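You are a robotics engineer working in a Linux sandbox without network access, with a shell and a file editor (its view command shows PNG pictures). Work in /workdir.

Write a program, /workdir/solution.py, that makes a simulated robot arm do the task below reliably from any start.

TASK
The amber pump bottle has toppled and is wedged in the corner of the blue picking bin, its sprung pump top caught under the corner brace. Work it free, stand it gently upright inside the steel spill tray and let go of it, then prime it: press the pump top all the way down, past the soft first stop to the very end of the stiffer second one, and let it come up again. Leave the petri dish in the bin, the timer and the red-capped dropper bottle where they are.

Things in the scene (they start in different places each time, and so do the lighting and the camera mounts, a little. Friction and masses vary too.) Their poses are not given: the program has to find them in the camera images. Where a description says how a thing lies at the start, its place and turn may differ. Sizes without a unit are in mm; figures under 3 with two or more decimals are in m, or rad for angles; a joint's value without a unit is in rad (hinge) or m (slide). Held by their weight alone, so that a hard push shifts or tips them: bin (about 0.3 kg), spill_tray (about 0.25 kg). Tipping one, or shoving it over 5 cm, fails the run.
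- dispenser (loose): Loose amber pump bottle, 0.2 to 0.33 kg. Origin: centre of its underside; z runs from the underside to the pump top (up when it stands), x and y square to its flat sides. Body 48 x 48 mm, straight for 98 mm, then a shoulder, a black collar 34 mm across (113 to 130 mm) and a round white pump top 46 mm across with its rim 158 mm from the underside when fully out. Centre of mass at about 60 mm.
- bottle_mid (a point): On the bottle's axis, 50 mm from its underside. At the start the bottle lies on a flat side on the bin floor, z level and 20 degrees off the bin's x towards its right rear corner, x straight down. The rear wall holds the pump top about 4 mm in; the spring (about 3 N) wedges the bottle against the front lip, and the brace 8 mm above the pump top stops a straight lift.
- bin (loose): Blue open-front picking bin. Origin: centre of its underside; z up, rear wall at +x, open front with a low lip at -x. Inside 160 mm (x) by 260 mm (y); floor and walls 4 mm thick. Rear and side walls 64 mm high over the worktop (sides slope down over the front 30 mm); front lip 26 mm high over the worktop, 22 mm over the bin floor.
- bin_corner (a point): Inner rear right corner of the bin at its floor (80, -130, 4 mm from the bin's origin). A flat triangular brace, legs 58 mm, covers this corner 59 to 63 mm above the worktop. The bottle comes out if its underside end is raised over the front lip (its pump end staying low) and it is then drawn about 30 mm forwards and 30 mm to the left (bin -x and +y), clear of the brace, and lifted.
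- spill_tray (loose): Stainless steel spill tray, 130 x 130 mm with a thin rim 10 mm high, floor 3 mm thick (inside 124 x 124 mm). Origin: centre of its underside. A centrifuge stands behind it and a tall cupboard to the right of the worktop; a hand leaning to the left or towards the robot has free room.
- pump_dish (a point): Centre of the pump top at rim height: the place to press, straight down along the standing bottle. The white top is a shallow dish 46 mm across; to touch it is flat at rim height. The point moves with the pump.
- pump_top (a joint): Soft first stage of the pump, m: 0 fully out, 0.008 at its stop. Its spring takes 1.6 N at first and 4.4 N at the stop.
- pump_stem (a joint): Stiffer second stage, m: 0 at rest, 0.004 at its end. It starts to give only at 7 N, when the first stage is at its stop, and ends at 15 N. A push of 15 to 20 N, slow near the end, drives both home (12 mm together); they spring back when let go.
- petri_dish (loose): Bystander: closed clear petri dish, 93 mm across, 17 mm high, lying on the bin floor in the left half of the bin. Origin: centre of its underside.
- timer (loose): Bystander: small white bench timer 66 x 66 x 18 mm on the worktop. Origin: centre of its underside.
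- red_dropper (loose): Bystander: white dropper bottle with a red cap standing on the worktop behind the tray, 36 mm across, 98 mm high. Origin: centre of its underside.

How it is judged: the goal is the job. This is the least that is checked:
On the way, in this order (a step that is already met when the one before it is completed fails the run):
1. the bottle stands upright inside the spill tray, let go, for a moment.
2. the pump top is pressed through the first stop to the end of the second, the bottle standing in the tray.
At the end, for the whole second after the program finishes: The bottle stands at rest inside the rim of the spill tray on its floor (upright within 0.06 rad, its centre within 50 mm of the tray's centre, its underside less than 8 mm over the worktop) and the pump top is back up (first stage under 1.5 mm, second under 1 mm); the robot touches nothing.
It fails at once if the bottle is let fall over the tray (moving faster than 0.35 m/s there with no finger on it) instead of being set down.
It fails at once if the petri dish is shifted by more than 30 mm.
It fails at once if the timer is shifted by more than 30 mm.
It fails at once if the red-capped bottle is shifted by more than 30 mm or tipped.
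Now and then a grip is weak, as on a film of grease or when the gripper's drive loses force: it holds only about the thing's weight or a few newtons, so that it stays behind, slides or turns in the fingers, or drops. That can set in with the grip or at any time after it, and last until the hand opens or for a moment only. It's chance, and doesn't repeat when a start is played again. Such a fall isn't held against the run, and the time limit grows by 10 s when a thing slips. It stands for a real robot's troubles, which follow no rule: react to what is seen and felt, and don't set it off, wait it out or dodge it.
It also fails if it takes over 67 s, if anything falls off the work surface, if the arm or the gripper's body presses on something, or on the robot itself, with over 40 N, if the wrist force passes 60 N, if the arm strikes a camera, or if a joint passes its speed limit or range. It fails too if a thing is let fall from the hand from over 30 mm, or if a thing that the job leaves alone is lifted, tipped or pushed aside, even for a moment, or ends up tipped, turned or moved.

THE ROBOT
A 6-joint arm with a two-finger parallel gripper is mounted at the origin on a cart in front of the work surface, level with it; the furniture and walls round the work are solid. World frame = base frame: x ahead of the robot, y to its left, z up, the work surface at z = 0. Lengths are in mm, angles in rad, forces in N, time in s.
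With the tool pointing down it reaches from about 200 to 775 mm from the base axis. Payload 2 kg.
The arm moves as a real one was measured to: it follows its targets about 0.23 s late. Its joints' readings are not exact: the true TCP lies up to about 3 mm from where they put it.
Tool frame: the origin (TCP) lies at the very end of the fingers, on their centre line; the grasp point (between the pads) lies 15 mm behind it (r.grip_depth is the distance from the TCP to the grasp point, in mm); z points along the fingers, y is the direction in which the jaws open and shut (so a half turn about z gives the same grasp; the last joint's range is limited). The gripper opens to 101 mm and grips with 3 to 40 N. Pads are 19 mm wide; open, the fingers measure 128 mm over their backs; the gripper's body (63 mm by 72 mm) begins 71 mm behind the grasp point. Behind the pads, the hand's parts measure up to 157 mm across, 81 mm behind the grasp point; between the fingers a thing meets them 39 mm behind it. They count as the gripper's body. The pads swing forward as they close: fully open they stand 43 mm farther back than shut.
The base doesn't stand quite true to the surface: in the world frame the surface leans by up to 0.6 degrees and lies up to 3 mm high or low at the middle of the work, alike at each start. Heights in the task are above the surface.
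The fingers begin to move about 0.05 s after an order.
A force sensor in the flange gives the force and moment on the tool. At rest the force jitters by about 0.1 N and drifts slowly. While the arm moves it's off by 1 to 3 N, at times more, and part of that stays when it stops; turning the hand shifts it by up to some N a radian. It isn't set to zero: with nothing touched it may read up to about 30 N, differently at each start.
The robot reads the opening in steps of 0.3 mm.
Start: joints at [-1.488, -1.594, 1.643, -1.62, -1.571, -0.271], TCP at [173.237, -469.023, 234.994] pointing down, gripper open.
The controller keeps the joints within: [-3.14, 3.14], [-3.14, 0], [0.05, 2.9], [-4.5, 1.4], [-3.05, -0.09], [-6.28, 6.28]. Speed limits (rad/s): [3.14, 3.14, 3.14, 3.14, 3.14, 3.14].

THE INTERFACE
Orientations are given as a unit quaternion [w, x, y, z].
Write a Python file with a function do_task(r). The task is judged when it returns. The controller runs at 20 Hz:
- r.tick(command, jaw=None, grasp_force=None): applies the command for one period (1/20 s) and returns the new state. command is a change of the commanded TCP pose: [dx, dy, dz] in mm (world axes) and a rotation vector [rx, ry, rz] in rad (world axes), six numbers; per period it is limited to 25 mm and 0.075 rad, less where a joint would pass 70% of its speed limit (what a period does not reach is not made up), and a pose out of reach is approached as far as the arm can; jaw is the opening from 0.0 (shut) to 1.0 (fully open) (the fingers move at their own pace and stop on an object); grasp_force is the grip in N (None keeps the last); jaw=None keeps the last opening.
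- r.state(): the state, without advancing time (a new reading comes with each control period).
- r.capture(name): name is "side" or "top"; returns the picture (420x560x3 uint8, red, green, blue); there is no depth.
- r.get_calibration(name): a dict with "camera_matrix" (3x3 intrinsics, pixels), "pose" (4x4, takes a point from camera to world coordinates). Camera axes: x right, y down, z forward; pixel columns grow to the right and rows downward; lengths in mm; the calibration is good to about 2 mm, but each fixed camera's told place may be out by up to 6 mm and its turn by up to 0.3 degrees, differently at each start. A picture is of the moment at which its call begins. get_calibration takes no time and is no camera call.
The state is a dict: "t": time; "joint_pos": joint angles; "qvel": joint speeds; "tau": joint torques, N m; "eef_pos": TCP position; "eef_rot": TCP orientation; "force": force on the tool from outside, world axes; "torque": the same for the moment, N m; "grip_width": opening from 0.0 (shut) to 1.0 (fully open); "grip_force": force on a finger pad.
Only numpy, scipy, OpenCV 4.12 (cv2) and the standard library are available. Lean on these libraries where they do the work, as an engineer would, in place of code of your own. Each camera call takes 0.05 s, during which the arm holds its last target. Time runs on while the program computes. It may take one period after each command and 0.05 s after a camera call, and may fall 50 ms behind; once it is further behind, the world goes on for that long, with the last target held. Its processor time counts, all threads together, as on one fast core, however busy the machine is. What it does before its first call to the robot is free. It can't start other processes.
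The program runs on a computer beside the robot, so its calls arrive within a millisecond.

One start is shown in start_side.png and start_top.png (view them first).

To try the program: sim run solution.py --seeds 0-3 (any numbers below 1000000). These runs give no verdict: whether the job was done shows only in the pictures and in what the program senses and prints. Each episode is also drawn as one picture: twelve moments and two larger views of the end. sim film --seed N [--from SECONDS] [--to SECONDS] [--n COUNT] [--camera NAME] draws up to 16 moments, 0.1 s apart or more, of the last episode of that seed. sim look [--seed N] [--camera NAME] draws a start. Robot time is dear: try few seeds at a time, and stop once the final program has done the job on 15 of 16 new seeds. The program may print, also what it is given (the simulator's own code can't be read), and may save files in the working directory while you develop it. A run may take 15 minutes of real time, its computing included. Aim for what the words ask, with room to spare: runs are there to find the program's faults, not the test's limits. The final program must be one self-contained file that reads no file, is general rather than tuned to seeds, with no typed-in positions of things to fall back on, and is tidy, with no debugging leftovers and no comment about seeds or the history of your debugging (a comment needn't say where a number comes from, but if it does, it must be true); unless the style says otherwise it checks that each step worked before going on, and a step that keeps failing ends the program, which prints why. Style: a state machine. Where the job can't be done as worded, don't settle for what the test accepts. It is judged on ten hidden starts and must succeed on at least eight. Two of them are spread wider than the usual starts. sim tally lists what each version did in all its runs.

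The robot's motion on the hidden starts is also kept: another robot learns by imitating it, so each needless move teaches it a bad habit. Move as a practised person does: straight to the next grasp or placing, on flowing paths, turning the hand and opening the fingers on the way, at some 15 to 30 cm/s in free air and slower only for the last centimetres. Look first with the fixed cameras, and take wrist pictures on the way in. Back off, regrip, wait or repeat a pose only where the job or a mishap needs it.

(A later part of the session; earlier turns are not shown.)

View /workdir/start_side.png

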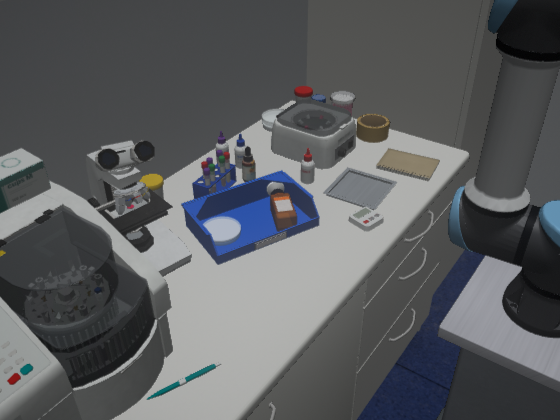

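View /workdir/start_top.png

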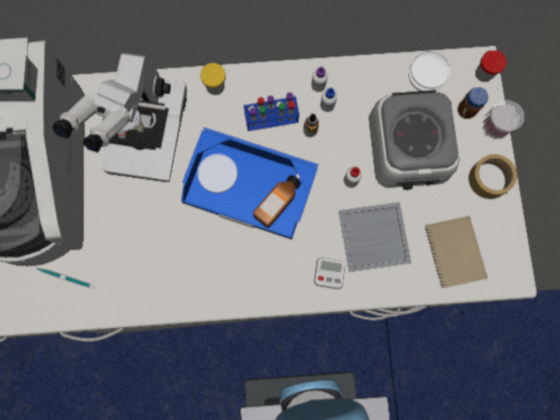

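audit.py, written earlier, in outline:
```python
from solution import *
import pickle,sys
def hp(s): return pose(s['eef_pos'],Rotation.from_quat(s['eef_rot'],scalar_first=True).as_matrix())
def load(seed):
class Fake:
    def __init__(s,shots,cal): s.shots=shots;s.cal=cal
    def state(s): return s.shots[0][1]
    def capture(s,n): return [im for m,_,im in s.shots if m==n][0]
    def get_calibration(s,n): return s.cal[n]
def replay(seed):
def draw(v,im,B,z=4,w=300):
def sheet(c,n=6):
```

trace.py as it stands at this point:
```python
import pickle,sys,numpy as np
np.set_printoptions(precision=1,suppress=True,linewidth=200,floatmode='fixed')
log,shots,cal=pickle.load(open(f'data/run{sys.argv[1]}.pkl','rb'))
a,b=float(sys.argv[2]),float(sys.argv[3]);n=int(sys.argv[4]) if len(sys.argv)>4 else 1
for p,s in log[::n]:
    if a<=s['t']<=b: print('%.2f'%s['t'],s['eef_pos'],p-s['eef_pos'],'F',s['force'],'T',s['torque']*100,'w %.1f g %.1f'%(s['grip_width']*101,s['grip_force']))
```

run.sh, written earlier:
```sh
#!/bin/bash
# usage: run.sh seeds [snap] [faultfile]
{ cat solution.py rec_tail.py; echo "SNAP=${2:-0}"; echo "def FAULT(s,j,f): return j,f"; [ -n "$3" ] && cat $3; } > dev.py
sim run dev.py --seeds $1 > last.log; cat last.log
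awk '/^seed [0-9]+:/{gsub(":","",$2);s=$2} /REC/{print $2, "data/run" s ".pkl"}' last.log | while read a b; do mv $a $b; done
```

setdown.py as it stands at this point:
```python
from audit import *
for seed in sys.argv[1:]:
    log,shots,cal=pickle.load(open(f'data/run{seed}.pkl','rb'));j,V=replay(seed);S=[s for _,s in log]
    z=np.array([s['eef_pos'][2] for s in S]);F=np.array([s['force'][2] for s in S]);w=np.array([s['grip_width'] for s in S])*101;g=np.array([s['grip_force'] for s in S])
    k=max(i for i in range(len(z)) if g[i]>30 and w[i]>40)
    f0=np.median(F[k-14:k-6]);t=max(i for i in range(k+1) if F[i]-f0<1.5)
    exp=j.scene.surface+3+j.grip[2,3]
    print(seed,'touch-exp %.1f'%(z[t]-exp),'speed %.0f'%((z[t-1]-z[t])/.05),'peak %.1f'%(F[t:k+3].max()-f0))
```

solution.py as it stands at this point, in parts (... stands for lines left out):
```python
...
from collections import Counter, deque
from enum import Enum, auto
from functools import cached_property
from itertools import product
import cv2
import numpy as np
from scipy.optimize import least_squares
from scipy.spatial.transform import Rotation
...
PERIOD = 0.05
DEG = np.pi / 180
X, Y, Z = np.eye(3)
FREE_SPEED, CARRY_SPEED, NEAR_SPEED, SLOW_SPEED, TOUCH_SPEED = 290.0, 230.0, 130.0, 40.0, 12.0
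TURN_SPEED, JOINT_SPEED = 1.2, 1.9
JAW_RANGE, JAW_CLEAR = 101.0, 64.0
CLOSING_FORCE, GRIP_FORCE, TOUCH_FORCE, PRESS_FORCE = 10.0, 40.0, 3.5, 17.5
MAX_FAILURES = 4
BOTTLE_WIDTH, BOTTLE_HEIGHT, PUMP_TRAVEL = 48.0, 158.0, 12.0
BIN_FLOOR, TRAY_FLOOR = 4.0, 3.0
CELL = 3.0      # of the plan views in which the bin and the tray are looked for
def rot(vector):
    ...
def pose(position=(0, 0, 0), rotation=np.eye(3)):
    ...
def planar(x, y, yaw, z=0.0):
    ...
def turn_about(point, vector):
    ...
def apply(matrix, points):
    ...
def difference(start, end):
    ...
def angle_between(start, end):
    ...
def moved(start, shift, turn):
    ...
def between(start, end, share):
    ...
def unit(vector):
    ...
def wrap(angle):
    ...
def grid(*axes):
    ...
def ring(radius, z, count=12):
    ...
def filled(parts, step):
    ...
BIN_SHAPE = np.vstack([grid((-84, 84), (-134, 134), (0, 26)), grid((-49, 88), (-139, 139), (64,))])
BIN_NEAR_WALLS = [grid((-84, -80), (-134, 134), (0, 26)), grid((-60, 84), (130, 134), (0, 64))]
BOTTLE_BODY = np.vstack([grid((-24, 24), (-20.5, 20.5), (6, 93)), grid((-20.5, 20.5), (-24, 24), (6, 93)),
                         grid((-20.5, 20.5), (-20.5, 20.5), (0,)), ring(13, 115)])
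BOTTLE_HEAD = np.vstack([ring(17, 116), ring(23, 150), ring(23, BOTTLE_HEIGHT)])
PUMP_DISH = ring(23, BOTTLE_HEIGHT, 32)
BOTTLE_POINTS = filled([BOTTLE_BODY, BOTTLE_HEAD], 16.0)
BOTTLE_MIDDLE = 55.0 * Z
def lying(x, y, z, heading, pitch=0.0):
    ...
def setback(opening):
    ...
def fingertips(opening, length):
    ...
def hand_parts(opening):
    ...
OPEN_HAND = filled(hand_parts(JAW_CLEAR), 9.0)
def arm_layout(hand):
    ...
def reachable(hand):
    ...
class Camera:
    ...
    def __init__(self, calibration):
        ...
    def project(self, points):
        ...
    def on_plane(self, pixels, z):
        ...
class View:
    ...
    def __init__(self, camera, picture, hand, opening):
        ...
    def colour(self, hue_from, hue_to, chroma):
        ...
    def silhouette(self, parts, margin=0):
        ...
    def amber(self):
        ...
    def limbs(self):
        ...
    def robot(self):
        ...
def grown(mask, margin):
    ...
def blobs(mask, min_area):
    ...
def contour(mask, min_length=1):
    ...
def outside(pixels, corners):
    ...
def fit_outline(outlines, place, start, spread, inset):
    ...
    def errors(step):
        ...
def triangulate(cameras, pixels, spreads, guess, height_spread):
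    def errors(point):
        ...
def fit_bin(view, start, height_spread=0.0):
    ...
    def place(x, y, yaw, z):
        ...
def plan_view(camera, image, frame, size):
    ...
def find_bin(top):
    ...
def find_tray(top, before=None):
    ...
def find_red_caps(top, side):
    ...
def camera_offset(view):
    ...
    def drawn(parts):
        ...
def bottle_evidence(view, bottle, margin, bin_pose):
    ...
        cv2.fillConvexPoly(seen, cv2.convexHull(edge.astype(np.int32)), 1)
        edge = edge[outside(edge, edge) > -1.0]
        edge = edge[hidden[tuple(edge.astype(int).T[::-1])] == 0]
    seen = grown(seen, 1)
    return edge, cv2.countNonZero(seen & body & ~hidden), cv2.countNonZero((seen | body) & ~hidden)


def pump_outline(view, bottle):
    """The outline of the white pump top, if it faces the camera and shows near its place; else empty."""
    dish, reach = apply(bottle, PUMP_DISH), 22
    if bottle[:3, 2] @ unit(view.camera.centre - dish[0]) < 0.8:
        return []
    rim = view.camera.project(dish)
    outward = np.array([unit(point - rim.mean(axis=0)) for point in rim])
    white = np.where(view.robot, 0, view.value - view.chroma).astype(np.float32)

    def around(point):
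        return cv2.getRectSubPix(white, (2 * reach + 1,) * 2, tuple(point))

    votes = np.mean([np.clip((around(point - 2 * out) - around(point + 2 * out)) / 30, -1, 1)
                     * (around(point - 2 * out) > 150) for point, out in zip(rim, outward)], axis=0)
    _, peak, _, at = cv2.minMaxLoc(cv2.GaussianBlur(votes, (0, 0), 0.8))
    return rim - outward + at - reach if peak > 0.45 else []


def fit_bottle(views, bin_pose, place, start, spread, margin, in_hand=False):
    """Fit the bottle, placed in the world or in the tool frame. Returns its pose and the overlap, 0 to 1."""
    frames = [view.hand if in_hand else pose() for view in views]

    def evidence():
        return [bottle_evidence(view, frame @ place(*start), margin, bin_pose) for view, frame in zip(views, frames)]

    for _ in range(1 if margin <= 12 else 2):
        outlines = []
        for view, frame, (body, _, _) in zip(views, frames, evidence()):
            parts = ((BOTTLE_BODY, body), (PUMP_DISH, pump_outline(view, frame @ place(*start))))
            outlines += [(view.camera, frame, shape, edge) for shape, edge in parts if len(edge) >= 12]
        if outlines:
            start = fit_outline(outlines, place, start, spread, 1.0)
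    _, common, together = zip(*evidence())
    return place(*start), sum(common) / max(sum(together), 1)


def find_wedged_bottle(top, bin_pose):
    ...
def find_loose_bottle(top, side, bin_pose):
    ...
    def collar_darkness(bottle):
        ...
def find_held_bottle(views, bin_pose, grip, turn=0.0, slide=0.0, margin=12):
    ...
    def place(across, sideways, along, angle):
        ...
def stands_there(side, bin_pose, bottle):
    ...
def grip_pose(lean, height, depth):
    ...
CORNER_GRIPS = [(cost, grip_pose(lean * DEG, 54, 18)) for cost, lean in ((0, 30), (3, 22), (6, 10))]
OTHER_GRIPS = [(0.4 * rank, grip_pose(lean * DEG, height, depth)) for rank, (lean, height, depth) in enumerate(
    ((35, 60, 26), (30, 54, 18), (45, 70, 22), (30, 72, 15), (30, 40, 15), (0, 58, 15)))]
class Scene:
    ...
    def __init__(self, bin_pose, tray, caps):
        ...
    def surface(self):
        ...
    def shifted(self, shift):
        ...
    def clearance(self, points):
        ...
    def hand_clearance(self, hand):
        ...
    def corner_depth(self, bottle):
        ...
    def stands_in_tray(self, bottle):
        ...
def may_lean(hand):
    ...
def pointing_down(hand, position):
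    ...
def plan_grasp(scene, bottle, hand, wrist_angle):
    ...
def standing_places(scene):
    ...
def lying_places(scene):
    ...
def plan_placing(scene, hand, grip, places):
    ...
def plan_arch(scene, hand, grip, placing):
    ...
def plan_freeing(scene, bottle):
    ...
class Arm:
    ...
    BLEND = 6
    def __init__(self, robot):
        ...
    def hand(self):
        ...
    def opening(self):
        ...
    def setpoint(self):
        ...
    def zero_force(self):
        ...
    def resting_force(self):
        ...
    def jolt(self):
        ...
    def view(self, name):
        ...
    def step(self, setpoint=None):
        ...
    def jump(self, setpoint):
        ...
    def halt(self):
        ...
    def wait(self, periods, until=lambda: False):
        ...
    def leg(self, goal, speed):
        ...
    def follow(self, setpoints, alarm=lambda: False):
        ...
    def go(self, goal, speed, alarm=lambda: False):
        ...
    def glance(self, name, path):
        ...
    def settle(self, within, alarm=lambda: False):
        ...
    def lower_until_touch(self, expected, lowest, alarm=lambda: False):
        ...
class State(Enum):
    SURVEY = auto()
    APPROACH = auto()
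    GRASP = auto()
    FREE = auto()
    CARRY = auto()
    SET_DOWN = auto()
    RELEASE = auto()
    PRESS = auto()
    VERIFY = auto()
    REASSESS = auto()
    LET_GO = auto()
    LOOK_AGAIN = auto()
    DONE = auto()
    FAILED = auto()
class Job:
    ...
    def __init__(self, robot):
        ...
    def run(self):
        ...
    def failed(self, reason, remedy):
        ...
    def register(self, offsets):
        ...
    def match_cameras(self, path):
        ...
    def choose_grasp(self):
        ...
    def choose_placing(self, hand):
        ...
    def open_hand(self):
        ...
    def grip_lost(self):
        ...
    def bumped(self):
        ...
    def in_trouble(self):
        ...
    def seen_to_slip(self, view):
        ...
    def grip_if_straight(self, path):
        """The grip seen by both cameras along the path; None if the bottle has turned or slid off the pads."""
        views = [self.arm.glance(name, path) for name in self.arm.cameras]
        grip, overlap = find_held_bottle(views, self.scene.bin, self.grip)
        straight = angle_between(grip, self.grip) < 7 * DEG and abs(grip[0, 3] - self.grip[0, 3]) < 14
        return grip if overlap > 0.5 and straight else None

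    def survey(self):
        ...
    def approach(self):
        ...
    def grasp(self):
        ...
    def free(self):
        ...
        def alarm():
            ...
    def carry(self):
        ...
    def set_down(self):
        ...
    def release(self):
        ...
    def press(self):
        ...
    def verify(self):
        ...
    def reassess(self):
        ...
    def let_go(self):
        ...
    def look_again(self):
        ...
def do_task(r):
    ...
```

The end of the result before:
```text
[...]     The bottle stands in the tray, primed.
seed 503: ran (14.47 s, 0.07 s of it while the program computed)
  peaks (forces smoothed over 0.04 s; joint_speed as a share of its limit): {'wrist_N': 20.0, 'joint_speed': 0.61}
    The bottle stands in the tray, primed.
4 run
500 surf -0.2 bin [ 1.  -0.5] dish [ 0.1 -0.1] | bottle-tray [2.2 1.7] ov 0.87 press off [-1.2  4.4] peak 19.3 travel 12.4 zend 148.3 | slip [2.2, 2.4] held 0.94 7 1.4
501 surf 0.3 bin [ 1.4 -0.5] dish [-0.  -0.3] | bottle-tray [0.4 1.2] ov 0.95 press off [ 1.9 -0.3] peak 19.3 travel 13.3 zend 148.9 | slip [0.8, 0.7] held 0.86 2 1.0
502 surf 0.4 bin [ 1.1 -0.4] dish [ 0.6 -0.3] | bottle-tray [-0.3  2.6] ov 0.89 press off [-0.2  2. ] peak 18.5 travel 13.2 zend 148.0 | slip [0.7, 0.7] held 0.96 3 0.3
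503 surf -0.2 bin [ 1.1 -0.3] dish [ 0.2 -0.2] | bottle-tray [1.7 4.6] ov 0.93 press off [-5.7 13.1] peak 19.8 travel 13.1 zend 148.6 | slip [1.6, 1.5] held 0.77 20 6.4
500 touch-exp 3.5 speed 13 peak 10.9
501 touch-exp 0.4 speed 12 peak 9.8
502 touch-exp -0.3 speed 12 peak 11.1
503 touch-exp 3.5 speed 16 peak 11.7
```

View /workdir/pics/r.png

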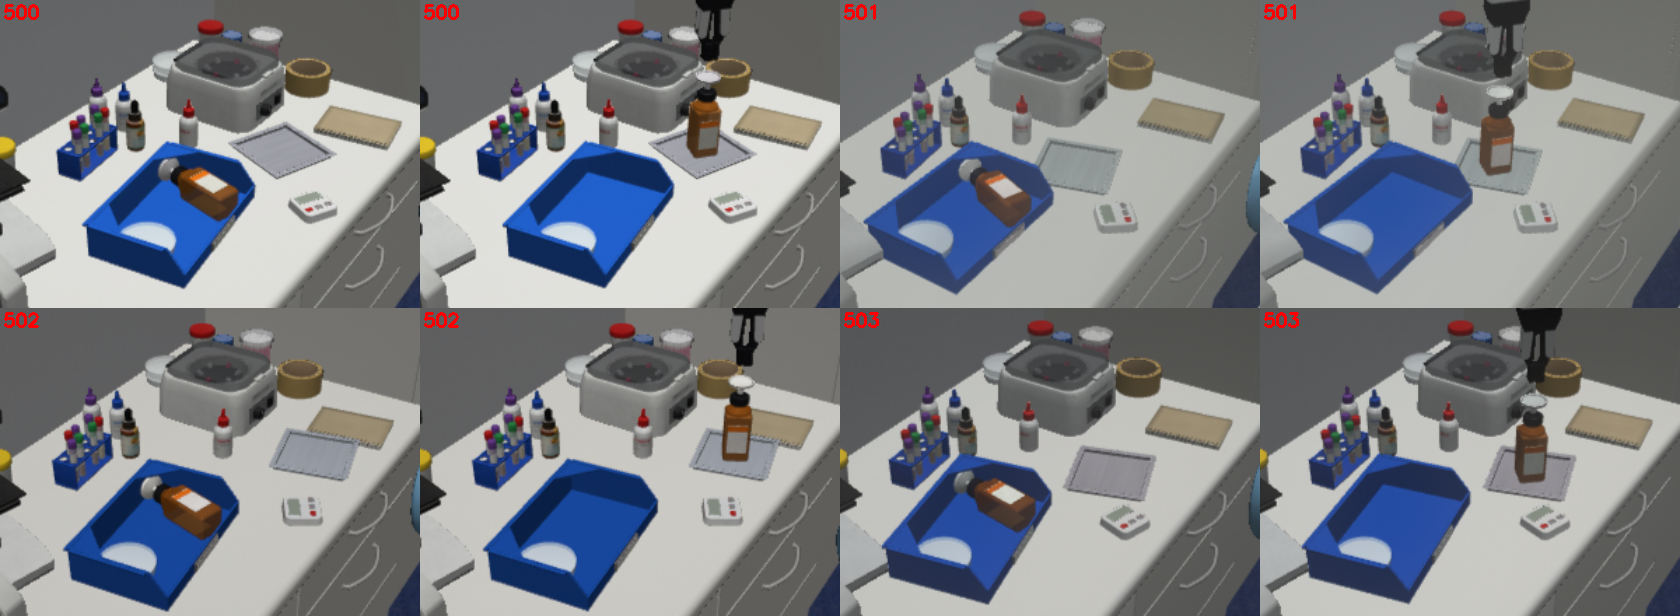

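```bash
cd /workdir && cat > h.py <<'E'
from audit import *
c=[]
for seed in sys.argv[1:]:
    j,V=replay(seed)
    i=[i for i in range(6,len(V)-3) if V[i][0]=='top'][0]
    vs=[V[i][2],V[i+1][2]]
    g,ov=find_held_bottle(vs,j.scene.bin,j.grip);print(seed,g[:3,3]-j.grip[:3,3],angle_between(g,j.grip)/DEG,ov,[len(pump_outline(v,v.hand@np.linalg.inv(j.grip))) for v in vs])
    for k in(i,i+1):
        for e in (j.grip,g): c.append(draw(V[k][2],V[k][3],V[k][2].hand@np.linalg.inv(e),z=4,w=400))
sheet(c,4)
E
python3 h.py 503 500
```

View /workdir/pics/r.png

```text
503 [-11.8  -0.   16.1] 6.434929246235576 0.7703349282296651 [32, 0]
500 [-3.  -0.   6.3] 1.36247685854002 0.9375 [32, 0]
```

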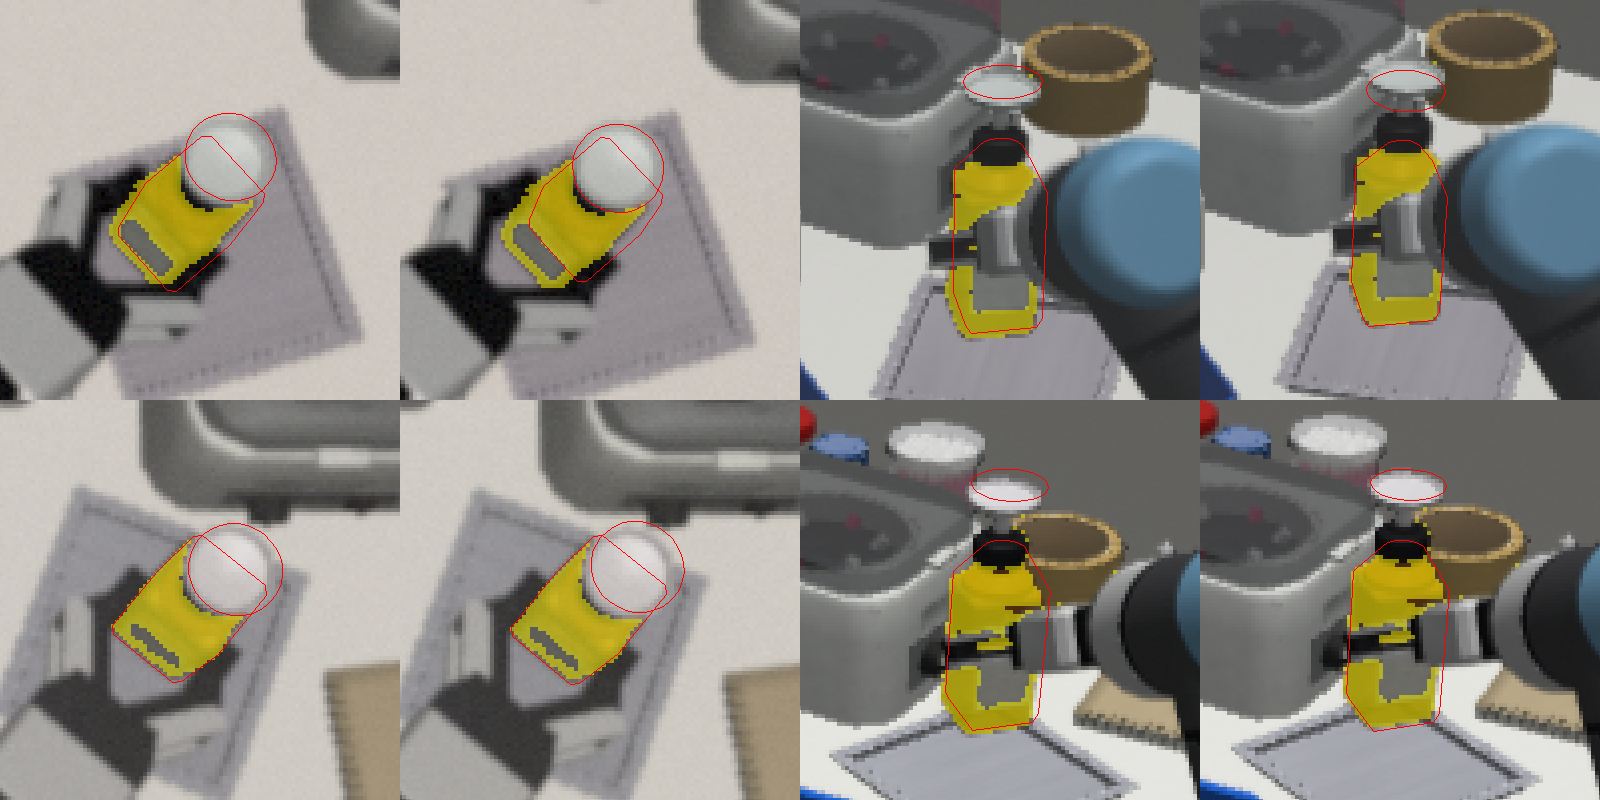

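```bash
cd /workdir && ls data | tr '\n' ' '; cat > h2.py <<'E'
from audit import *
def ovl(vs,j,g):
    _,c,t=zip(*[bottle_evidence(v,v.hand@np.linalg.inv(g),12,j.scene.bin) for v in vs]);return sum(c)/max(sum(t),1)
for seed in sys.argv[1:]:
  try:
    log,shots,cal=pickle.load(open(f'data/run{seed}.pkl','rb'));j,V=replay(seed);S=[s for _,s in log]
    i=[i for i in range(6,len(V)-1) if V[i][0]=='top'][0]
    vs=[V[i][2],V[i+1][2]]
    g,ov=find_held_bottle(vs,j.scene.bin,j.grip)
    t1,s1=V[-2][2],V[-1][2];e=S[-1]['eef_pos']
    B,o=max([fit_bottle([s1,t1],j.scene.bin,planar,(*e[:2],a,j.scene.surface+1.5),(10,10,.4,1),12) for a in(0,.5,1)],key=lambda f:f[1])
    w=np.array([s['grip_width'] for s in S])*101;gf=np.array([s['grip_force'] for s in S])
    k=max(i for i in range(len(w)) if gf[i]>30 and w[i]>40);H=hp(S[k])
    err=lambda g:B[:2,3]-apply(H@np.linalg.inv(g),79*Z)[:2]
    print(seed,'nominal %.2f fit %.2f gain %+.2f'%(ovl(vs,j,j.grip),ov,ov-ovl(vs,j,j.grip)),'d',(g[:3,3]-j.grip[:3,3]),'%.1f deg'%(angle_between(g,j.grip)/DEG),'err nom',err(j.grip),'err fit',err(g))
  except Exception as x: print(seed,repr(x))
E
python3 h2.py $(ls data | grep -oE 'run[12345]0[0-9]' | sed s/run//) 9 13 14 15 16 18 19 22
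```

```text
e1.pkl run0.pkl run1.pkl run10.pkl run100.pkl run101.pkl run102.pkl run103.pkl run11.pkl run12.pkl run13.pkl run14.pkl run15.pkl run16.pkl run18.pkl run19.pkl run2.pkl run200.pkl run201.pkl run202.pkl run203.pkl run204.pkl run205.pkl run206.pkl run207.pkl run208.pkl run209.pkl run22.pkl run3.pkl run300.pkl run301.pkl run302.pkl run303.pkl run304.pkl run305.pkl run306.pkl run307.pkl run400.pkl run401.pkl run402.pkl run403.pkl run404.pkl run405.pkl run406.pkl run407.pkl run5.pkl run500.pkl run501.pkl run502.pkl run503.pkl run6.pkl run8.pkl run9.pkl s0.pkl s1.pkl s10.pkl s11.pkl s12.pkl s13.pkl s14.pkl s15.pkl s16.pkl s17.pkl s18.pkl s19.pkl s2.pkl s20.pkl s21.pkl s22.pkl s23.pkl s3.pkl s4.pkl s5.pkl s6.pkl s7.pkl s8.pkl s9.pkl 100 nominal 0.84 fit 0.96 gain +0.12 d [ 4.  -0.   0.1] 0.2 deg err nom [4.1 6.6] err fit [6.1 3. ]
101 nominal 0.87 fit 0.90 gain +0.03 d [-3.2 -0.   6. ] 3.2 deg err nom [-0.2  4.7] err fit [-1.6  5.9]
102 nominal 0.98 fit 0.96 gain -0.01 d [ 3.8 -0.   3.3] 2.2 deg err nom [-0.9  6.6] err fit [0.  3.9]
103 nominal 0.89 fit 0.90 gain +0.01 d [-0.6 -0.   7.6] 2.1 deg err nom [-4.3  5. ] err fit [-4.2  4.9]
200 nominal 0.88 fit 0.87 gain -0.01 d [-1.2 -0.   2.9] 0.8 deg err nom [0.9 7. ] err fit [0.4 7.7]
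201 nominal 0.94 fit 0.93 gain -0.00 d [-0.9 -0.   2.5] 1.6 deg err nom [-0.   1.3] err fit [-0.1  1.4]
202 nominal 0.89 fit 0.90 gain +0.01 d [-4.5 -0.   5. ] 4.0 deg err nom [-2.1  5.5] err fit [-3.9  7.7]
203 nominal 0.86 fit 0.90 gain +0.04 d [-5.9 -0.   8. ] 2.3 deg err nom [0.4 3.8] err fit [-2.8  7.7]
204 nominal 0.88 fit 0.91 gain +0.02 d [-2. -0.  5.] 1.8 deg err nom [-0.3  2.6] err fit [-1.2  3.6]
205 nominal 0.86 fit 0.91 gain +0.05 d [ 1.9 -0.   0.8] 0.3 deg err nom [0.5 4.2] err fit [1.5 2.4]
206 nominal 0.87 fit 0.93 gain +0.05 d [-1.8 -0.   5.6] 2.4 deg err nom [-0.2  2.4] err fit [-0.7  3. ]
207 nominal 0.91 fit 0.90 gain -0.01 d [-3.4 -0.   2.9] 2.2 deg err nom [-0.2  2.3] err fit [-2.1  3.9]
208 nominal 0.92 fit 0.95 gain +0.03 d [ 0.6 -0.   3. ] 0.4 deg err nom [-0.6  1.6] err fit [-0.2  1. ]
209 nominal 0.95 fit 0.94 gain -0.02 d [ 1.6 -0.   4.1] 0.6 deg err nom [-1.2  3.1] err fit [-0.3  1.5]
300 nominal 0.87 fit 0.91 gain +0.04 d [-4.7 -0.   8.1] 2.9 deg err nom [-1.   2.1] err fit [-3.9  4.4]
301 nominal 0.96 fit 0.96 gain -0.00 d [ 2.  -0.   5.8] 1.6 deg err nom [1.3 3.3] err fit [1.7 2.1]
302 nominal 0.86 fit 0.88 gain +0.02 d [ 1.2 -0.   1.7] 0.9 deg err nom [-1.2  4.3] err fit [-0.7  3.7]
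303 nominal 0.85 fit 0.88 gain +0.03 d [ 2.1 -0.   2.3] 0.0 deg err nom [-0.   6.6] err fit [1.5 5.3]
304 nominal 0.87 fit 0.91 gain +0.05 d [-1.5 -0.   6. ] 2.3 deg err nom [-1.3  2.9] err fit [-1.7  3.3]
305 nominal 0.89 fit 0.92 gain +0.03 d [-0.1 -0.   4.5] 0.8 deg err nom [-0.3  3.5] err fit [-0.2  3.3]
306 nominal 0.92 fit 0.93 gain +0.01 d [-3.8 -0.   5.8] 2.1 deg err nom [-0.1  2.7] err fit [-2.4  4.6]
307 nominal 0.97 fit 0.99 gain +0.02 d [-0.3 -0.   0.9] 1.2 deg err nom [-0. -0.] err fit [-0.4  0.9]
400 nominal 0.87 fit 0.90 gain +0.04 d [ 1.  -0.   2.4] 0.1 deg err nom [-1.9  5.3] err fit [-1.1  4.7]
401 nominal 0.95 fit 0.95 gain -0.01 d [ 3.9 -0.   6.2] 2.4 deg err nom [0.8 4.8] err fit [1.8 2. ]
402 nominal 0.87 fit 0.89 gain +0.02 d [-1.  -0.   6.7] 1.4 deg err nom [-1.3  0.4] err fit [-1.7  0.6]
403 nominal 0.88 fit 0.94 gain +0.06 d [-1.1 -0.   6.7] 0.9 deg err nom [-1.8  7.4] err fit [-2.2  8.1]
404 nominal 0.87 fit 0.91 gain +0.04 d [ 3.3 -0.   1.6] 0.5 deg err nom [-2.6  6. ] err fit [0.1 3.7]
405 nominal 0.83 fit 0.89 gain +0.06 d [ 3.1 -0.   3.6] 0.4 deg err nom [2.7 6.5] err fit [4.3 3.7]
406 nominal 0.92 fit 0.92 gain -0.01 d [ 0.8 -0.   1.5] 0.8 deg err nom [2.3 6.8] err fit [2.7 5.7]
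407 nominal 0.92 fit 0.91 gain -0.01 d [-3.6 -0.   3.2] 2.7 deg err nom [-1.   2.5] err fit [-2.6  4.3]
500 nominal 0.84 fit 0.94 gain +0.09 d [-3.  -0.   6.3] 1.4 deg err nom [2.  1.8] err fit [-0.7  4.1]
501 nominal 0.88 fit 0.86 gain -0.01 d [ 2.4 -0.  -0.1] 1.0 deg err nom [0.2 1.4] err fit [ 2.5 -0.4]
502 nominal 0.92 fit 0.96 gain +0.04 d [ 1.2 -0.   2.9] 0.3 deg err nom [-0.3  2.8] err fit [0.3 1.7]
503 nominal 0.79 fit 0.77 gain -0.02 d [-11.8  -0.   16.1] 6.4 deg err nom [1.6 4.8] err fit [-5.1 12.7]
9 nominal 0.86 fit 0.94 gain +0.07 d [-3.8 -0.   0.6] 1.1 deg err nom [-9.7 11.8] err fit [-12.2  13.9]
13 nominal 0.00 fit 0.00 gain +0.00 d [ 0. -0.  0.] 0.0 deg err nom [-8.7 -5. ] err fit [-8.7 -5. ]
14 nominal 0.00 fit 0.00 gain +0.00 d [-1.3 -0.   0.2] 5.8 deg err nom [-1.8  2.2] err fit [-4.5  5.4]
15 nominal 0.67 fit 0.91 gain +0.23 d [ 9.  -0.  15.3] 17.2 deg err nom [ 1.9 18.8] err fit [ 1.9 13. ]
16 nominal 0.85 fit 0.96 gain +0.12 d [-4.2 -0.   2.3] 13.9 deg err nom [-1.3  9.9] err fit [-1.3 20.1]
18 nominal 0.89 fit 0.88 gain -0.01 d [ 3.9 -0.   0.1] 0.2 deg err nom [-3.4  8.1] err fit [-1.5  4.8]
19 nominal 0.00 fit 0.00 gain +0.00 d [ 0. -0.  0.] 0.0 deg err nom [-3.3 15.1] err fit [-3.3 15.1]
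22 nominal 0.94 fit 0.94 gain +0.01 d [ 0.6 -0.  -0.2] 0.3 deg err nom [0.9 2. ] err fit [1.  1.6]
```

```bash
cd /workdir && cp solution.py v5.py && python3 - <<'E'
s=open('solution.py').read()
def rep(a,b):
    global s
    assert s.count(a)==1,a
    s=s.replace(a,b)
rep('''def pump_outline(view, bottle):''','''def bottle_overlap(views, poses, margin, bin_pose):
    """How well the views agree with the bottle's pose in each of them, 0 to 1."""
    _, common, together = zip(*(bottle_evidence(view, each, margin, bin_pose) for view, each in zip(views, poses)))
    return sum(common) / max(sum(together), 1)


def pump_outline(view, bottle):''')
rep('''    frames = [view.hand if in_hand else pose() for view in views]

    def evidence():
        return [bottle_evidence(view, frame @ place(*start), margin, bin_pose) for view, frame in zip(views, frames)]

    for _ in range(1 if margin <= 12 else 2):
        outlines = []
        for view, frame, (body, _, _) in zip(views, frames, evidence()):
            parts = ((BOTTLE_BODY, body), (PUMP_DISH, pump_outline(view, frame @ place(*start))))
''','''    frames = [view.hand if in_hand else pose() for view in views]
    for _ in range(1 if margin <= 12 else 2):
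        outlines = []
        for view, frame in zip(views, frames):
            bottle = frame @ place(*start)
            parts = ((BOTTLE_BODY, bottle_evidence(view, bottle, margin, bin_pose)[0]),
                     (PUMP_DISH, pump_outline(view, bottle)))
''')
rep('''    _, common, together = zip(*evidence())
    return place(*start), sum(common) / max(sum(together), 1)
''','''    return place(*start), bottle_overlap(views, [frame @ place(*start) for frame in frames], margin, bin_pose)
''')
rep('''        grip, overlap = find_held_bottle(views, self.scene.bin, self.grip)
        straight =''','''        grip, overlap = find_held_bottle(views, self.scene.bin, self.grip)
        unmoved = bottle_overlap(views, [view.hand @ np.linalg.inv(self.grip) for view in views], 12, self.scene.bin)
        if unmoved > max(overlap - 0.05, 0.7):      # the fingers hide much, so the fit has to be clearly better
            return self.grip
        straight =''')
open('solution.py','w').write(s)
E
awk 'length>120' solution.py; python3 h2.py 500 503 15 16 100; python3 - <<'E'
from audit import *
for seed in (503,500,15,16,13,207):
    j,V=replay(seed);i=[i for i in range(6,len(V)-1) if V[i][0]=='top'][0]
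    j.arm.glance=lambda n,p:V[i+(n=='side')][2]
    g=j.grip_if_straight([]);print(seed,None if g is None else g[:3,3]-j.grip[:3,3])
E
```

```text
500 nominal 0.84 fit 0.94 gain +0.09 d [-3.  -0.   6.3] 1.4 deg err nom [2.  1.8] err fit [-0.7  4.1]
503 nominal 0.79 fit 0.77 gain -0.02 d [-11.8  -0.   16.1] 6.4 deg err nom [1.6 4.8] err fit [-5.1 12.7]
15 nominal 0.67 fit 0.91 gain +0.23 d [ 9.  -0.  15.3] 17.2 deg err nom [ 1.9 18.8] err fit [ 1.9 13. ]
16 nominal 0.85 fit 0.96 gain +0.12 d [-4.2 -0.   2.3] 13.9 deg err nom [-1.3  9.9] err fit [-1.3 20.1]
100 nominal 0.84 fit 0.96 gain +0.12 d [ 4.  -0.   0.1] 0.2 deg err nom [4.1 6.6] err fit [6.1 3. ]
503 [0. 0. 0.]
500 [-3.  -0.   6.3]
15 None
16 None
13 None
207 [0. 0. 0.]
```

```bash
cd /workdir && md5sum solution.py && ./run.sh 600-603 | grep -v -e REC -e drawn -e printed; python3 check.py 600 601 602 603; python3 setdown.py 600 601 602 603
```

View /workdir/pics/r.png

```text
9fcb6885e0b4d6e15015bd9ebb8a5c3d  solution.py
seed 600: ran (22.66 s, 0.31 s of it while the program computed)
  peaks (forces smoothed over 0.04 s; joint_speed as a share of its limit): {'wrist_N': 18.69, 'joint_speed': 0.61}
    4.1 s, FREE: the bottle did not come with the fingers
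    The bottle stands in the tray, primed.
seed 601: ran (21.22 s, 0.28 s of it while the program computed)
  peaks (forces smoothed over 0.04 s; joint_speed as a share of its limit): {'wrist_N': 19.13, 'joint_speed': 0.57}
    4.0 s, FREE: the bottle did not come with the fingers
    The bottle stands in the tray, primed.
seed 602: ran (15.62 s, 0.07 s of it while the program computed)
  peaks (forces smoothed over 0.04 s; joint_speed as a share of its limit): {'wrist_N': 20.61, 'joint_speed': 0.6}
    The bottle stands in the tray, primed.
seed 603: ran (14.87 s, 0.07 s of it while the program computed)
  peaks (forces smoothed over 0.04 s; joint_speed as a share of its limit): {'wrist_N': 20.64, 'joint_speed': 0.61}
    The bottle stands in the tray, primed.
4 run
600 surf 4.3 bin [ 0.4 -0.7] dish [-0.5 -0. ] | bottle-tray [ 3.5 -0.9] ov 0.87 press off [1.2 1.5] peak 19.3 travel 12.7 zend 148.0 | slip [0.0, 0.0] held 0.89 7 0.8
601 surf 0.4 bin [ 1.2 -0.4] dish [-0.3 -0. ] | bottle-tray [-2.   0.9] ov 0.86 press off [-2.8  1.3] peak 19.4 travel 13.2 zend 148.0 | slip [0.0, 0.0] held 0.93 1 1.6
602 surf 1.1 bin [ 1.1 -0.6] dish [ 0.4 -0.2] | bottle-tray [-3.2  4.8] ov 0.94 press off [-4.1  5.1] peak 20.3 travel 13.2 zend 148.7 | slip [0.7, 0.9] held 0.90 4 0.6
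603 surf 0.4 bin [ 1.2 -0.2] dish [ 0.5 -0.2] | bottle-tray [-0.1  2.9] ov 0.91 press off [-0.8  3.3] peak 20.5 travel 12.5 zend 148.8 | slip [0.9, 1.0] held 0.86 9 3.4
600 touch-exp -6.2 speed 12 peak 8.9
601 touch-exp -1.3 speed 12 peak 9.5
602 touch-exp 0.3 speed 12 peak 11.3
603 touch-exp 2.3 speed 12 peak 9.7
```

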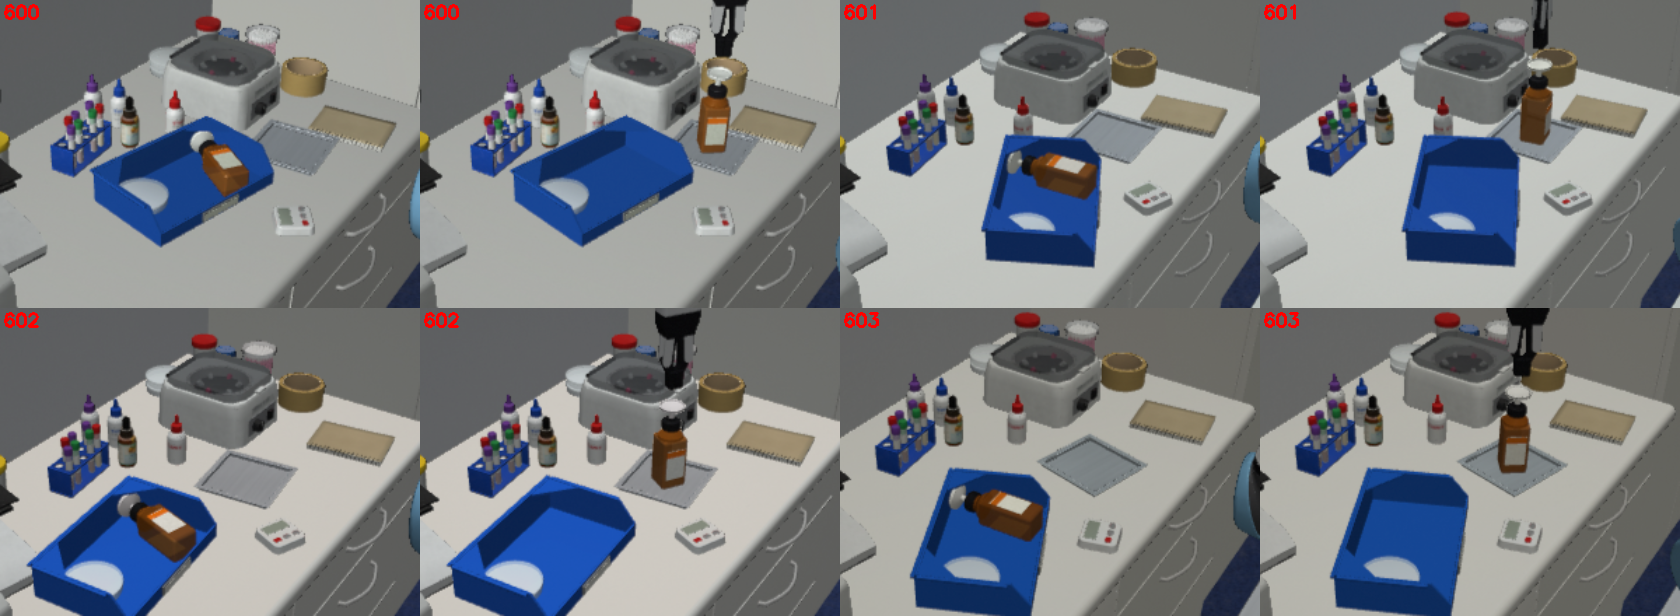

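```bash
cd /workdir && python3 trace.py 600 3.0 5.6 1; echo; python3 trace.py 601 3.0 5.4 1
```

```text
3.03 [555.2 -43.9  59.9] [  0.3   0.6 -20.8] F [ 2.0 -2.0 -3.3] T [-30.4 -68.4  -0.8] w 64.0 g 0.0
3.08 [555.4 -43.7  54.7] [  0.2   0.4 -18.4] F [ 1.8 -2.7 -3.7] T [-28.2 -66.6  -1.4] w 64.0 g 0.0
3.13 [555.4 -43.5  50.1] [  0.1   0.3 -15.8] F [ 2.0 -2.7 -2.8] T [-28.5 -65.4  -1.7] w 64.0 g 0.0
3.18 [555.5 -43.4  45.9] [  0.1   0.2 -13.1] F [ 2.2 -3.5 -3.0] T [-28.3 -67.1   0.1] w 64.0 g 0.0
3.23 [555.5 -43.4  42.4] [  0.1   0.1 -10.3] F [ 1.7 -3.3 -2.7] T [-29.6 -70.0  -2.0] w 64.0 g 0.0
3.28 [555.5 -43.3  39.5] [ 0.1  0.1 -7.3] F [ 1.6 -3.5 -3.1] T [-27.0 -66.3  -1.7] w 64.0 g 0.0
3.33 [555.5 -43.3  37.2] [ 0.0  0.0 -5.1] F [ 2.3 -3.3 -3.0] T [-27.7 -67.7  -1.2] w 64.0 g 0.0
3.38 [555.5 -43.3  35.6] [ 0.0  0.0 -3.4] F [ 1.5 -3.7 -2.9] T [-28.1 -68.8  -2.1] w 64.0 g 0.0
3.43 [555.5 -43.3  34.4] [ 0.1  0.0 -2.3] F [ 1.6 -3.1 -2.7] T [-29.5 -65.8   0.1] w 64.0 g 0.0
3.48 [555.5 -43.3  33.6] [ 0.0  0.0 -1.5] F [ 1.7 -3.1 -3.0] T [-28.5 -65.8  -1.0] w 64.0 g 0.0
3.53 [555.5 -43.3  33.1] [ 0.0  0.0 -1.0] F [ 1.8 -2.7 -3.0] T [-28.7 -67.0  -0.1] w 58.9 g 0.0
3.58 [555.5 -43.3  32.8] [ 0.0  0.0 -0.6] F [ 1.7 -2.9 -3.4] T [-28.0 -66.3  -1.6] w 52.6 g 0.0
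3.63 [555.5 -43.3  32.7] [ 0.1  0.0 -0.5] F [ 0.4 -3.4  3.6] T [18.5 45.3 -6.9] w 48.1 g 9.8
3.68 [555.7 -43.3  33.0] [-0.1  0.1 -0.9] F [ 0.9 -3.9  6.5] T [52.0 78.9  6.3] w 47.2 g 39.3
3.73 [555.7 -43.3  33.0] [-0.0  0.3 -0.7] F [ 1.2 -4.7  8.3] T [58.6 99.7  8.8] w 47.2 g 39.4
3.78 [555.7 -43.3  33.0] [ 0.2  0.8 -0.2] F [ 1.6 -4.8 -0.5] T [-36.0 -34.8 -11.0] w 47.2 g 38.0
3.83 [555.7 -43.2  32.7] [0.5 1.4 0.7] F [ 1.7 -4.2 -1.3] T [-14.1 -44.7   7.4] w 47.8 g 14.8
3.88 [555.7 -43.0  32.6] [0.9 2.2 1.6] F [ 1.9 -4.5 -2.9] T [-41.0 -59.4  16.1] w 47.8 g 11.1
3.93 [555.7 -42.7  32.7] [1.3 3.1 2.5] F [ 1.9 -3.5 -3.8] T [-41.8 -65.1  15.2] w 47.8 g 10.5
3.98 [555.9 -42.1  33.1] [1.7 4.0 3.4] F [ 1.0 -3.6 -3.9] T [-45.0 -63.2  13.4] w 47.8 g 10.3
4.03 [556.2 -41.4  33.7] [2.1 4.8 4.1] F [ 0.7 -3.3 -3.3] T [-44.4 -63.7  12.7] w 47.8 g 10.0
4.08 [556.6 -40.4  34.5] [2.3 5.3 4.6] F [ 1.2 -3.6 -4.0] T [-47.0 -59.4  14.5] w 47.8 g 9.8
4.13 [557.1 -39.4  35.5] [-0.6 -1.0 -1.0] F [ 0.5 -3.3 -4.8] T [-62.3 -92.8   4.7] w 46.9 g 40.7
4.18 [557.4 -38.7  35.9] [-0.3 -0.7 -0.4] F [ 0.9 -2.2 -5.2] T [-39.8 -78.2   1.9] w 46.9 g 40.8
4.23 [557.4 -38.8  35.8] [-0.3 -0.7 -0.3] F [ 1.5 -2.1 -4.5] T [-36.5 -84.5  -6.6] w 46.9 g 40.9
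4.28 [557.4 -38.8  35.7] [-0.2 -0.7 -0.3] F [ 1.9 -2.4 -4.5] T [-37.2 -99.0 -16.0] w 46.9 g 40.8
4.33 [557.3 -38.9  35.7] [-0.2 -0.5 -0.2] F [ 2.2 -2.7 -4.4] T [ -36.0 -102.1  -16.5] w 46.9 g 40.8
4.38 [557.3 -39.0  35.6] [-0.1 -0.4 -0.1] F [ 2.2 -2.3 -4.5] T [ -36.6 -104.0  -17.5] w 46.9 g 40.8
4.43 [557.3 -39.1  35.5] [-0.1 -0.3 -0.1] F [ 2.6 -2.3 -4.9] T [ -37.1 -104.2  -17.7] w 46.9 g 40.8
4.48 [557.2 -39.2  35.5] [-0.1 -0.2 -0.0] F [ 2.0 -2.4 -4.8] T [ -34.7 -104.3  -18.5] w 46.9 g 40.8
4.53 [557.2 -39.2  35.5] [-0.1 -0.2 -0.3] F [ 2.3 -2.2 -4.9] T [ -35.4 -103.4  -19.2] w 46.9 g 40.8
4.58 [557.2 -39.3  35.4] [-0.1 -0.1 -0.9] F [ 2.1 -1.9 -4.5] T [ -35.7 -100.2  -15.2] w 46.9 g 40.8
4.63 [557.2 -39.3  35.3] [-0.1 -0.1 -1.6] F [ 1.8 -2.2 -4.4] T [-33.8 -91.6 -10.9] w 46.9 g 40.9
4.68 [557.2 -39.3  35.1] [-0.0 -0.1 -2.2] F [ 2.1 -1.9 -3.6] T [-28.8 -72.6  -5.2] w 46.9 g 40.9
4.73 [557.1 -39.3  34.8] [ 0.1 -0.0  0.2] F [ 0.8 -1.7  4.6] T [38.5 54.1 -2.9] w 46.9 g 41.6
4.78 [557.1 -39.3  34.8] [ 0.1 -0.1  0.3] F [ 0.1 -1.6  5.4] T [48.6 79.9  1.0] w 46.9 g 41.7
4.83 [557.2 -39.4  34.6] [0.0 0.0 0.5] F [ 1.5 -2.2 -2.9] T [-36.6 -67.2  -0.2] w 51.9 g 0.0
4.88 [557.1 -39.4  34.6] [0.0 0.0 0.5] F [ 1.6 -2.5 -2.4] T [-35.1 -66.6   0.1] w 58.3 g 0.0
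4.93 [557.1 -39.4  34.7] [0.0 0.0 2.3] F [ 1.4 -2.1 -2.6] T [-34.6 -65.7   1.6] w 64.6 g 0.0
4.98 [557.1 -39.4  34.9] [0.0 0.0 5.8] F [ 1.9 -2.6 -3.0] T [-37.2 -68.3   0.9] w 65.9 g 0.0
5.03 [557.1 -39.3  35.5] [ 0.1 -0.0 10.9] F [ 1.7 -2.4 -3.5] T [-36.1 -69.3   1.0] w 65.9 g 0.0
5.08 [557.1 -39.3  37.0] [ 0.1 -0.0 17.0] F [ 1.8 -2.7 -3.4] T [-36.6 -70.0   1.1] w 65.9 g 0.0
5.13 [557.0 -39.3  39.6] [ 0.1 -0.0 23.9] F [ 1.5 -2.6 -4.4] T [-37.7 -71.0   1.0] w 65.9 g 0.0
5.18 [557.0 -39.3  43.6] [ 0.1 -0.0 31.3] F [ 2.2 -2.2 -3.9] T [-37.1 -70.7  -0.9] w 65.9 g 0.0
5.23 [557.1 -39.3  49.1] [ 0.1 -0.0 37.2] F [ 2.0 -2.3 -3.2] T [-37.4 -72.9  -1.6] w 65.9 g 0.0
5.28 [557.2 -39.4  56.2] [-0.0  0.0 41.4] F [ 2.0 -2.5 -4.1] T [-35.2 -72.9  -1.3] w 65.9 g 0.0
5.33 [557.3 -39.4  64.6] [-0.1  0.1 44.4] F [ 1.3 -2.3 -3.4] T [-38.0 -68.9   0.2] w 65.9 g 0.0
5.38 [557.4 -39.5  73.9] [-0.3  0.1 46.4] F [ 2.2 -3.2 -3.5] T [-36.8 -69.2  -0.3] w 65.9 g 0.0
5.43 [557.6 -39.5  83.9] [-0.4  0.2 47.8] F [ 1.9 -3.8 -4.0] T [-34.8 -70.8  -1.1] w 65.9 g 0.0
5.48 [557.7 -39.6  94.4] [-0.5  0.2 48.7] F [ 2.3 -3.1 -4.0] T [-33.2 -66.7  -1.2] w 65.9 g 0.0
5.53 [557.8 -39.6 105.2] [-0.6  0.3 49.3] F [ 1.1 -2.7 -3.1] T [-34.6 -65.1  -0.3] w 65.9 g 0.0
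5.58 [557.9 -39.6 116.2] [-0.7  0.3 49.6] F [ 1.3 -1.3 -3.8] T [-32.7 -66.4   1.4] w 65.9 g 0.0

3.02 [525.5 -15.5  61.5] [  0.6   0.7 -22.8] F [ 2.5 -4.7  1.3] T [ 11.6 -87.8   8.9] w 64.0 g 0.0
3.08 [525.7 -15.2  55.9] [  0.3   0.5 -20.7] F [ 2.9 -4.9  0.9] T [ 11.3 -88.3   9.8] w 64.0 g 0.0
3.12 [525.9 -15.1  50.8] [  0.2   0.3 -18.4] F [ 3.4 -4.1  0.5] T [ 11.2 -88.1   9.5] w 64.0 g 0.0
3.17 [526.0 -15.0  46.2] [  0.1   0.2 -15.8] F [ 2.8 -3.9  1.0] T [  9.4 -88.7   8.2] w 64.0 g 0.0
3.23 [526.0 -14.9  42.0] [  0.1   0.1 -13.1] F [ 3.1 -4.7  0.0] T [ 10.4 -89.6   9.8] w 64.0 g 0.0
3.27 [526.0 -14.9  38.5] [  0.0   0.1 -10.3] F [ 2.8 -4.4  0.0] T [ 11.2 -87.7   7.4] w 64.0 g 0.0
3.33 [526.0 -14.8  35.6] [ 0.1  0.0 -7.3] F [ 3.1 -4.9 -0.2] T [  9.7 -87.5  10.8] w 64.0 g 0.0
3.38 [526.1 -14.8  33.4] [ 0.0  0.0 -5.1] F [ 2.4 -4.8  0.5] T [ 11.0 -89.2   9.3] w 64.0 g 0.0
3.42 [526.0 -14.8  31.7] [ 0.0  0.0 -3.4] F [ 2.9 -4.3  0.6] T [ 10.6 -88.5   7.6] w 64.0 g 0.0
3.48 [526.0 -14.8  30.5] [ 0.1  0.0 -2.3] F [ 2.3 -4.6  0.9] T [ 10.1 -88.0   9.2] w 64.0 g 0.0
3.52 [526.0 -14.8  29.7] [ 0.0  0.0 -1.5] F [ 1.6 -4.4  0.8] T [  8.4 -88.2   7.4] w 64.0 g 0.0
3.58 [526.0 -14.8  29.2] [ 0.0  0.0 -1.0] F [ 1.7 -4.6  0.4] T [  9.0 -87.1   8.3] w 58.9 g 0.0
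3.62 [526.0 -14.8  28.9] [ 0.0 -0.0 -0.6] F [ 2.4 -4.9  0.4] T [ 10.3 -88.5   8.5] w 52.6 g 0.0
3.67 [526.1 -14.8  28.8] [ 0.0  0.1 -0.5] F [ 1.7 -5.3  7.0] T [-7.2 17.1  8.9] w 48.4 g 8.6
3.73 [526.2 -14.9  29.1] [-0.2  0.1 -0.8] F [ 2.3 -4.8 10.9] T [21.5 66.6  3.6] w 47.2 g 39.1
3.77 [526.2 -14.9  29.1] [-0.3  0.3 -0.6] F [ 2.9 -4.6 12.6] T [20.1 90.9  3.3] w 47.2 g 39.2
3.83 [526.2 -14.8  29.1] [-0.4  0.8 -0.2] F [ 2.6 -4.3 12.2] T [14.9 87.1  8.3] w 47.2 g 39.2
3.88 [526.1 -14.7  28.8] [-0.5  1.5  0.7] F [ 2.1 -5.1  1.4] T [  3.2 -68.2  20.4] w 47.8 g 15.4
3.92 [526.0 -14.6  28.7] [-0.7  2.3  1.6] F [ 2.9 -4.9  1.2] T [  2.4 -86.6  22.4] w 47.8 g 8.4
3.98 [525.8 -14.2  28.9] [ 0.2 -0.4 -0.2] F [ 3.0 -4.9  1.0] T [  5.4 -88.5  18.8] w 47.8 g 7.5
4.03 [525.8 -13.9  29.1] [ 0.1 -0.3 -0.2] F [ 2.8 -4.4  0.6] T [  4.5 -85.2  17.3] w 47.8 g 7.3
4.08 [525.8 -13.9  29.0] [ 0.0 -0.3 -0.2] F [ 2.6 -4.7  0.8] T [  8.7 -86.6  16.4] w 47.8 g 7.2
4.12 [525.8 -14.0  29.0] [ 0.0 -0.2 -0.1] F [ 2.9 -4.1  0.9] T [ 10.5 -85.8  14.2] w 47.8 g 7.2
4.17 [525.8 -14.0  29.0] [ 0.0 -0.2 -0.1] F [ 3.1 -4.1  1.0] T [ 19.3 -83.5   7.9] w 47.8 g 7.2
4.22 [525.8 -14.0  29.0] [ 0.0 -0.2 -0.1] F [ 3.1 -4.0  0.9] T [ 25.3 -82.8   4.4] w 47.8 g 7.2
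4.28 [525.8 -14.0  29.0] [ 0.0 -0.2 -0.1] F [ 2.9 -4.1  0.9] T [ 28.9 -79.7   2.3] w 47.8 g 7.2
4.33 [525.8 -14.1  28.9] [ 0.0 -0.2 -0.1] F [ 3.0 -3.9  1.1] T [ 30.7 -79.0   0.6] w 47.8 g 7.2
4.38 [525.8 -14.1  28.9] [ 0.0 -0.1 -0.1] F [ 2.8 -3.9  1.1] T [ 32.5 -78.0  -2.1] w 47.8 g 7.2
4.42 [525.8 -14.1  28.9] [ 0.0 -0.1 -0.0] F [ 2.6 -4.5  0.7] T [  9.8 -86.0   9.5] w 52.9 g 0.0
4.47 [525.8 -14.2  28.9] [ 0.0 -0.0 -0.0] F [ 2.7 -4.7  1.0] T [  8.8 -87.2   8.8] w 59.2 g 0.0
4.53 [525.8 -14.2  28.9] [ 0.0 -0.0  1.9] F [ 2.9 -4.8  0.7] T [  9.0 -90.2  10.2] w 65.2 g 0.0
4.58 [525.8 -14.2  29.0] [ 0.1 -0.0  5.7] F [ 2.8 -4.4  0.9] T [ 10.5 -88.0   9.6] w 65.9 g 0.0
4.62 [525.8 -14.2  29.6] [ 0.1 -0.0 10.9] F [ 2.9 -4.6  0.2] T [  9.9 -89.6  10.4] w 65.9 g 0.0
4.67 [525.7 -14.2  31.0] [ 0.1 -0.0 17.1] F [ 2.5 -5.3 -0.6] T [ 10.0 -92.6  10.0] w 65.9 g 0.0
4.72 [525.7 -14.2  33.5] [ 0.1 -0.0 24.2] F [ 2.6 -5.6 -1.5] T [ 14.1 -93.4  10.7] w 65.9 g 0.0
4.78 [525.7 -14.2  37.6] [ 0.1 -0.0 31.7] F [ 2.3 -4.9 -0.5] T [ 11.2 -93.1   8.5] w 65.9 g 0.0
4.83 [525.7 -14.2  43.1] [ 0.1 -0.0 37.7] F [ 2.6 -4.8 -1.4] T [ 12.0 -93.1   9.9] w 65.9 g 0.0
4.88 [525.8 -14.2  50.3] [-0.0  0.0 42.0] F [ 3.0 -4.8 -0.0] T [ 12.0 -94.2  10.2] w 65.9 g 0.0
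4.92 [526.0 -14.2  58.8] [-0.2  0.0 45.0] F [ 2.8 -5.3  1.0] T [ 10.8 -91.6   9.5] w 65.9 g 0.0
4.97 [526.2 -14.3  68.3] [-0.3  0.1 47.1] F [ 3.1 -4.1 -0.0] T [ 11.3 -89.6  10.4] w 65.9 g 0.0
5.03 [526.3 -14.3  78.5] [-0.5  0.1 48.5] F [ 3.1 -5.0 -0.6] T [ 11.8 -89.7   9.3] w 65.9 g 0.0
5.08 [526.4 -14.3  89.1] [-0.6  0.1 49.4] F [ 2.9 -5.0  0.5] T [  8.5 -88.3  10.8] w 65.9 g 0.0
5.12 [526.5 -14.3 100.0] [-0.7  0.1 50.0] F [ 2.7 -5.1  0.3] T [ 10.4 -87.4   8.1] w 65.9 g 0.0
5.17 [526.6 -14.3 111.2] [-0.8  0.1 50.4] F [ 2.4 -4.3  1.1] T [  9.6 -87.8   8.5] w 65.9 g 0.0
5.22 [526.7 -14.4 122.4] [-2.2 -1.9 49.0] F [ 2.4 -5.6 -0.3] T [ 13.5 -89.4   7.4] w 65.9 g 0.0
5.28 [526.7 -14.5 133.7] [-4.8 -5.8 45.8] F [ 2.5 -4.7  1.0] T [ 13.0 -89.3   7.5] w 64.0 g 0.0
5.33 [526.3 -15.1 144.6] [ -8.4 -11.2  41.4] F [ 2.8 -5.3  0.6] T [ 14.9 -89.7   6.7] w 64.0 g 0.0
5.38 [525.3 -16.6 154.9] [-12.6 -17.8  36.0] F [ 2.7 -3.8  0.0] T [ 18.4 -91.4   4.4] w 64.0 g 0.0
```

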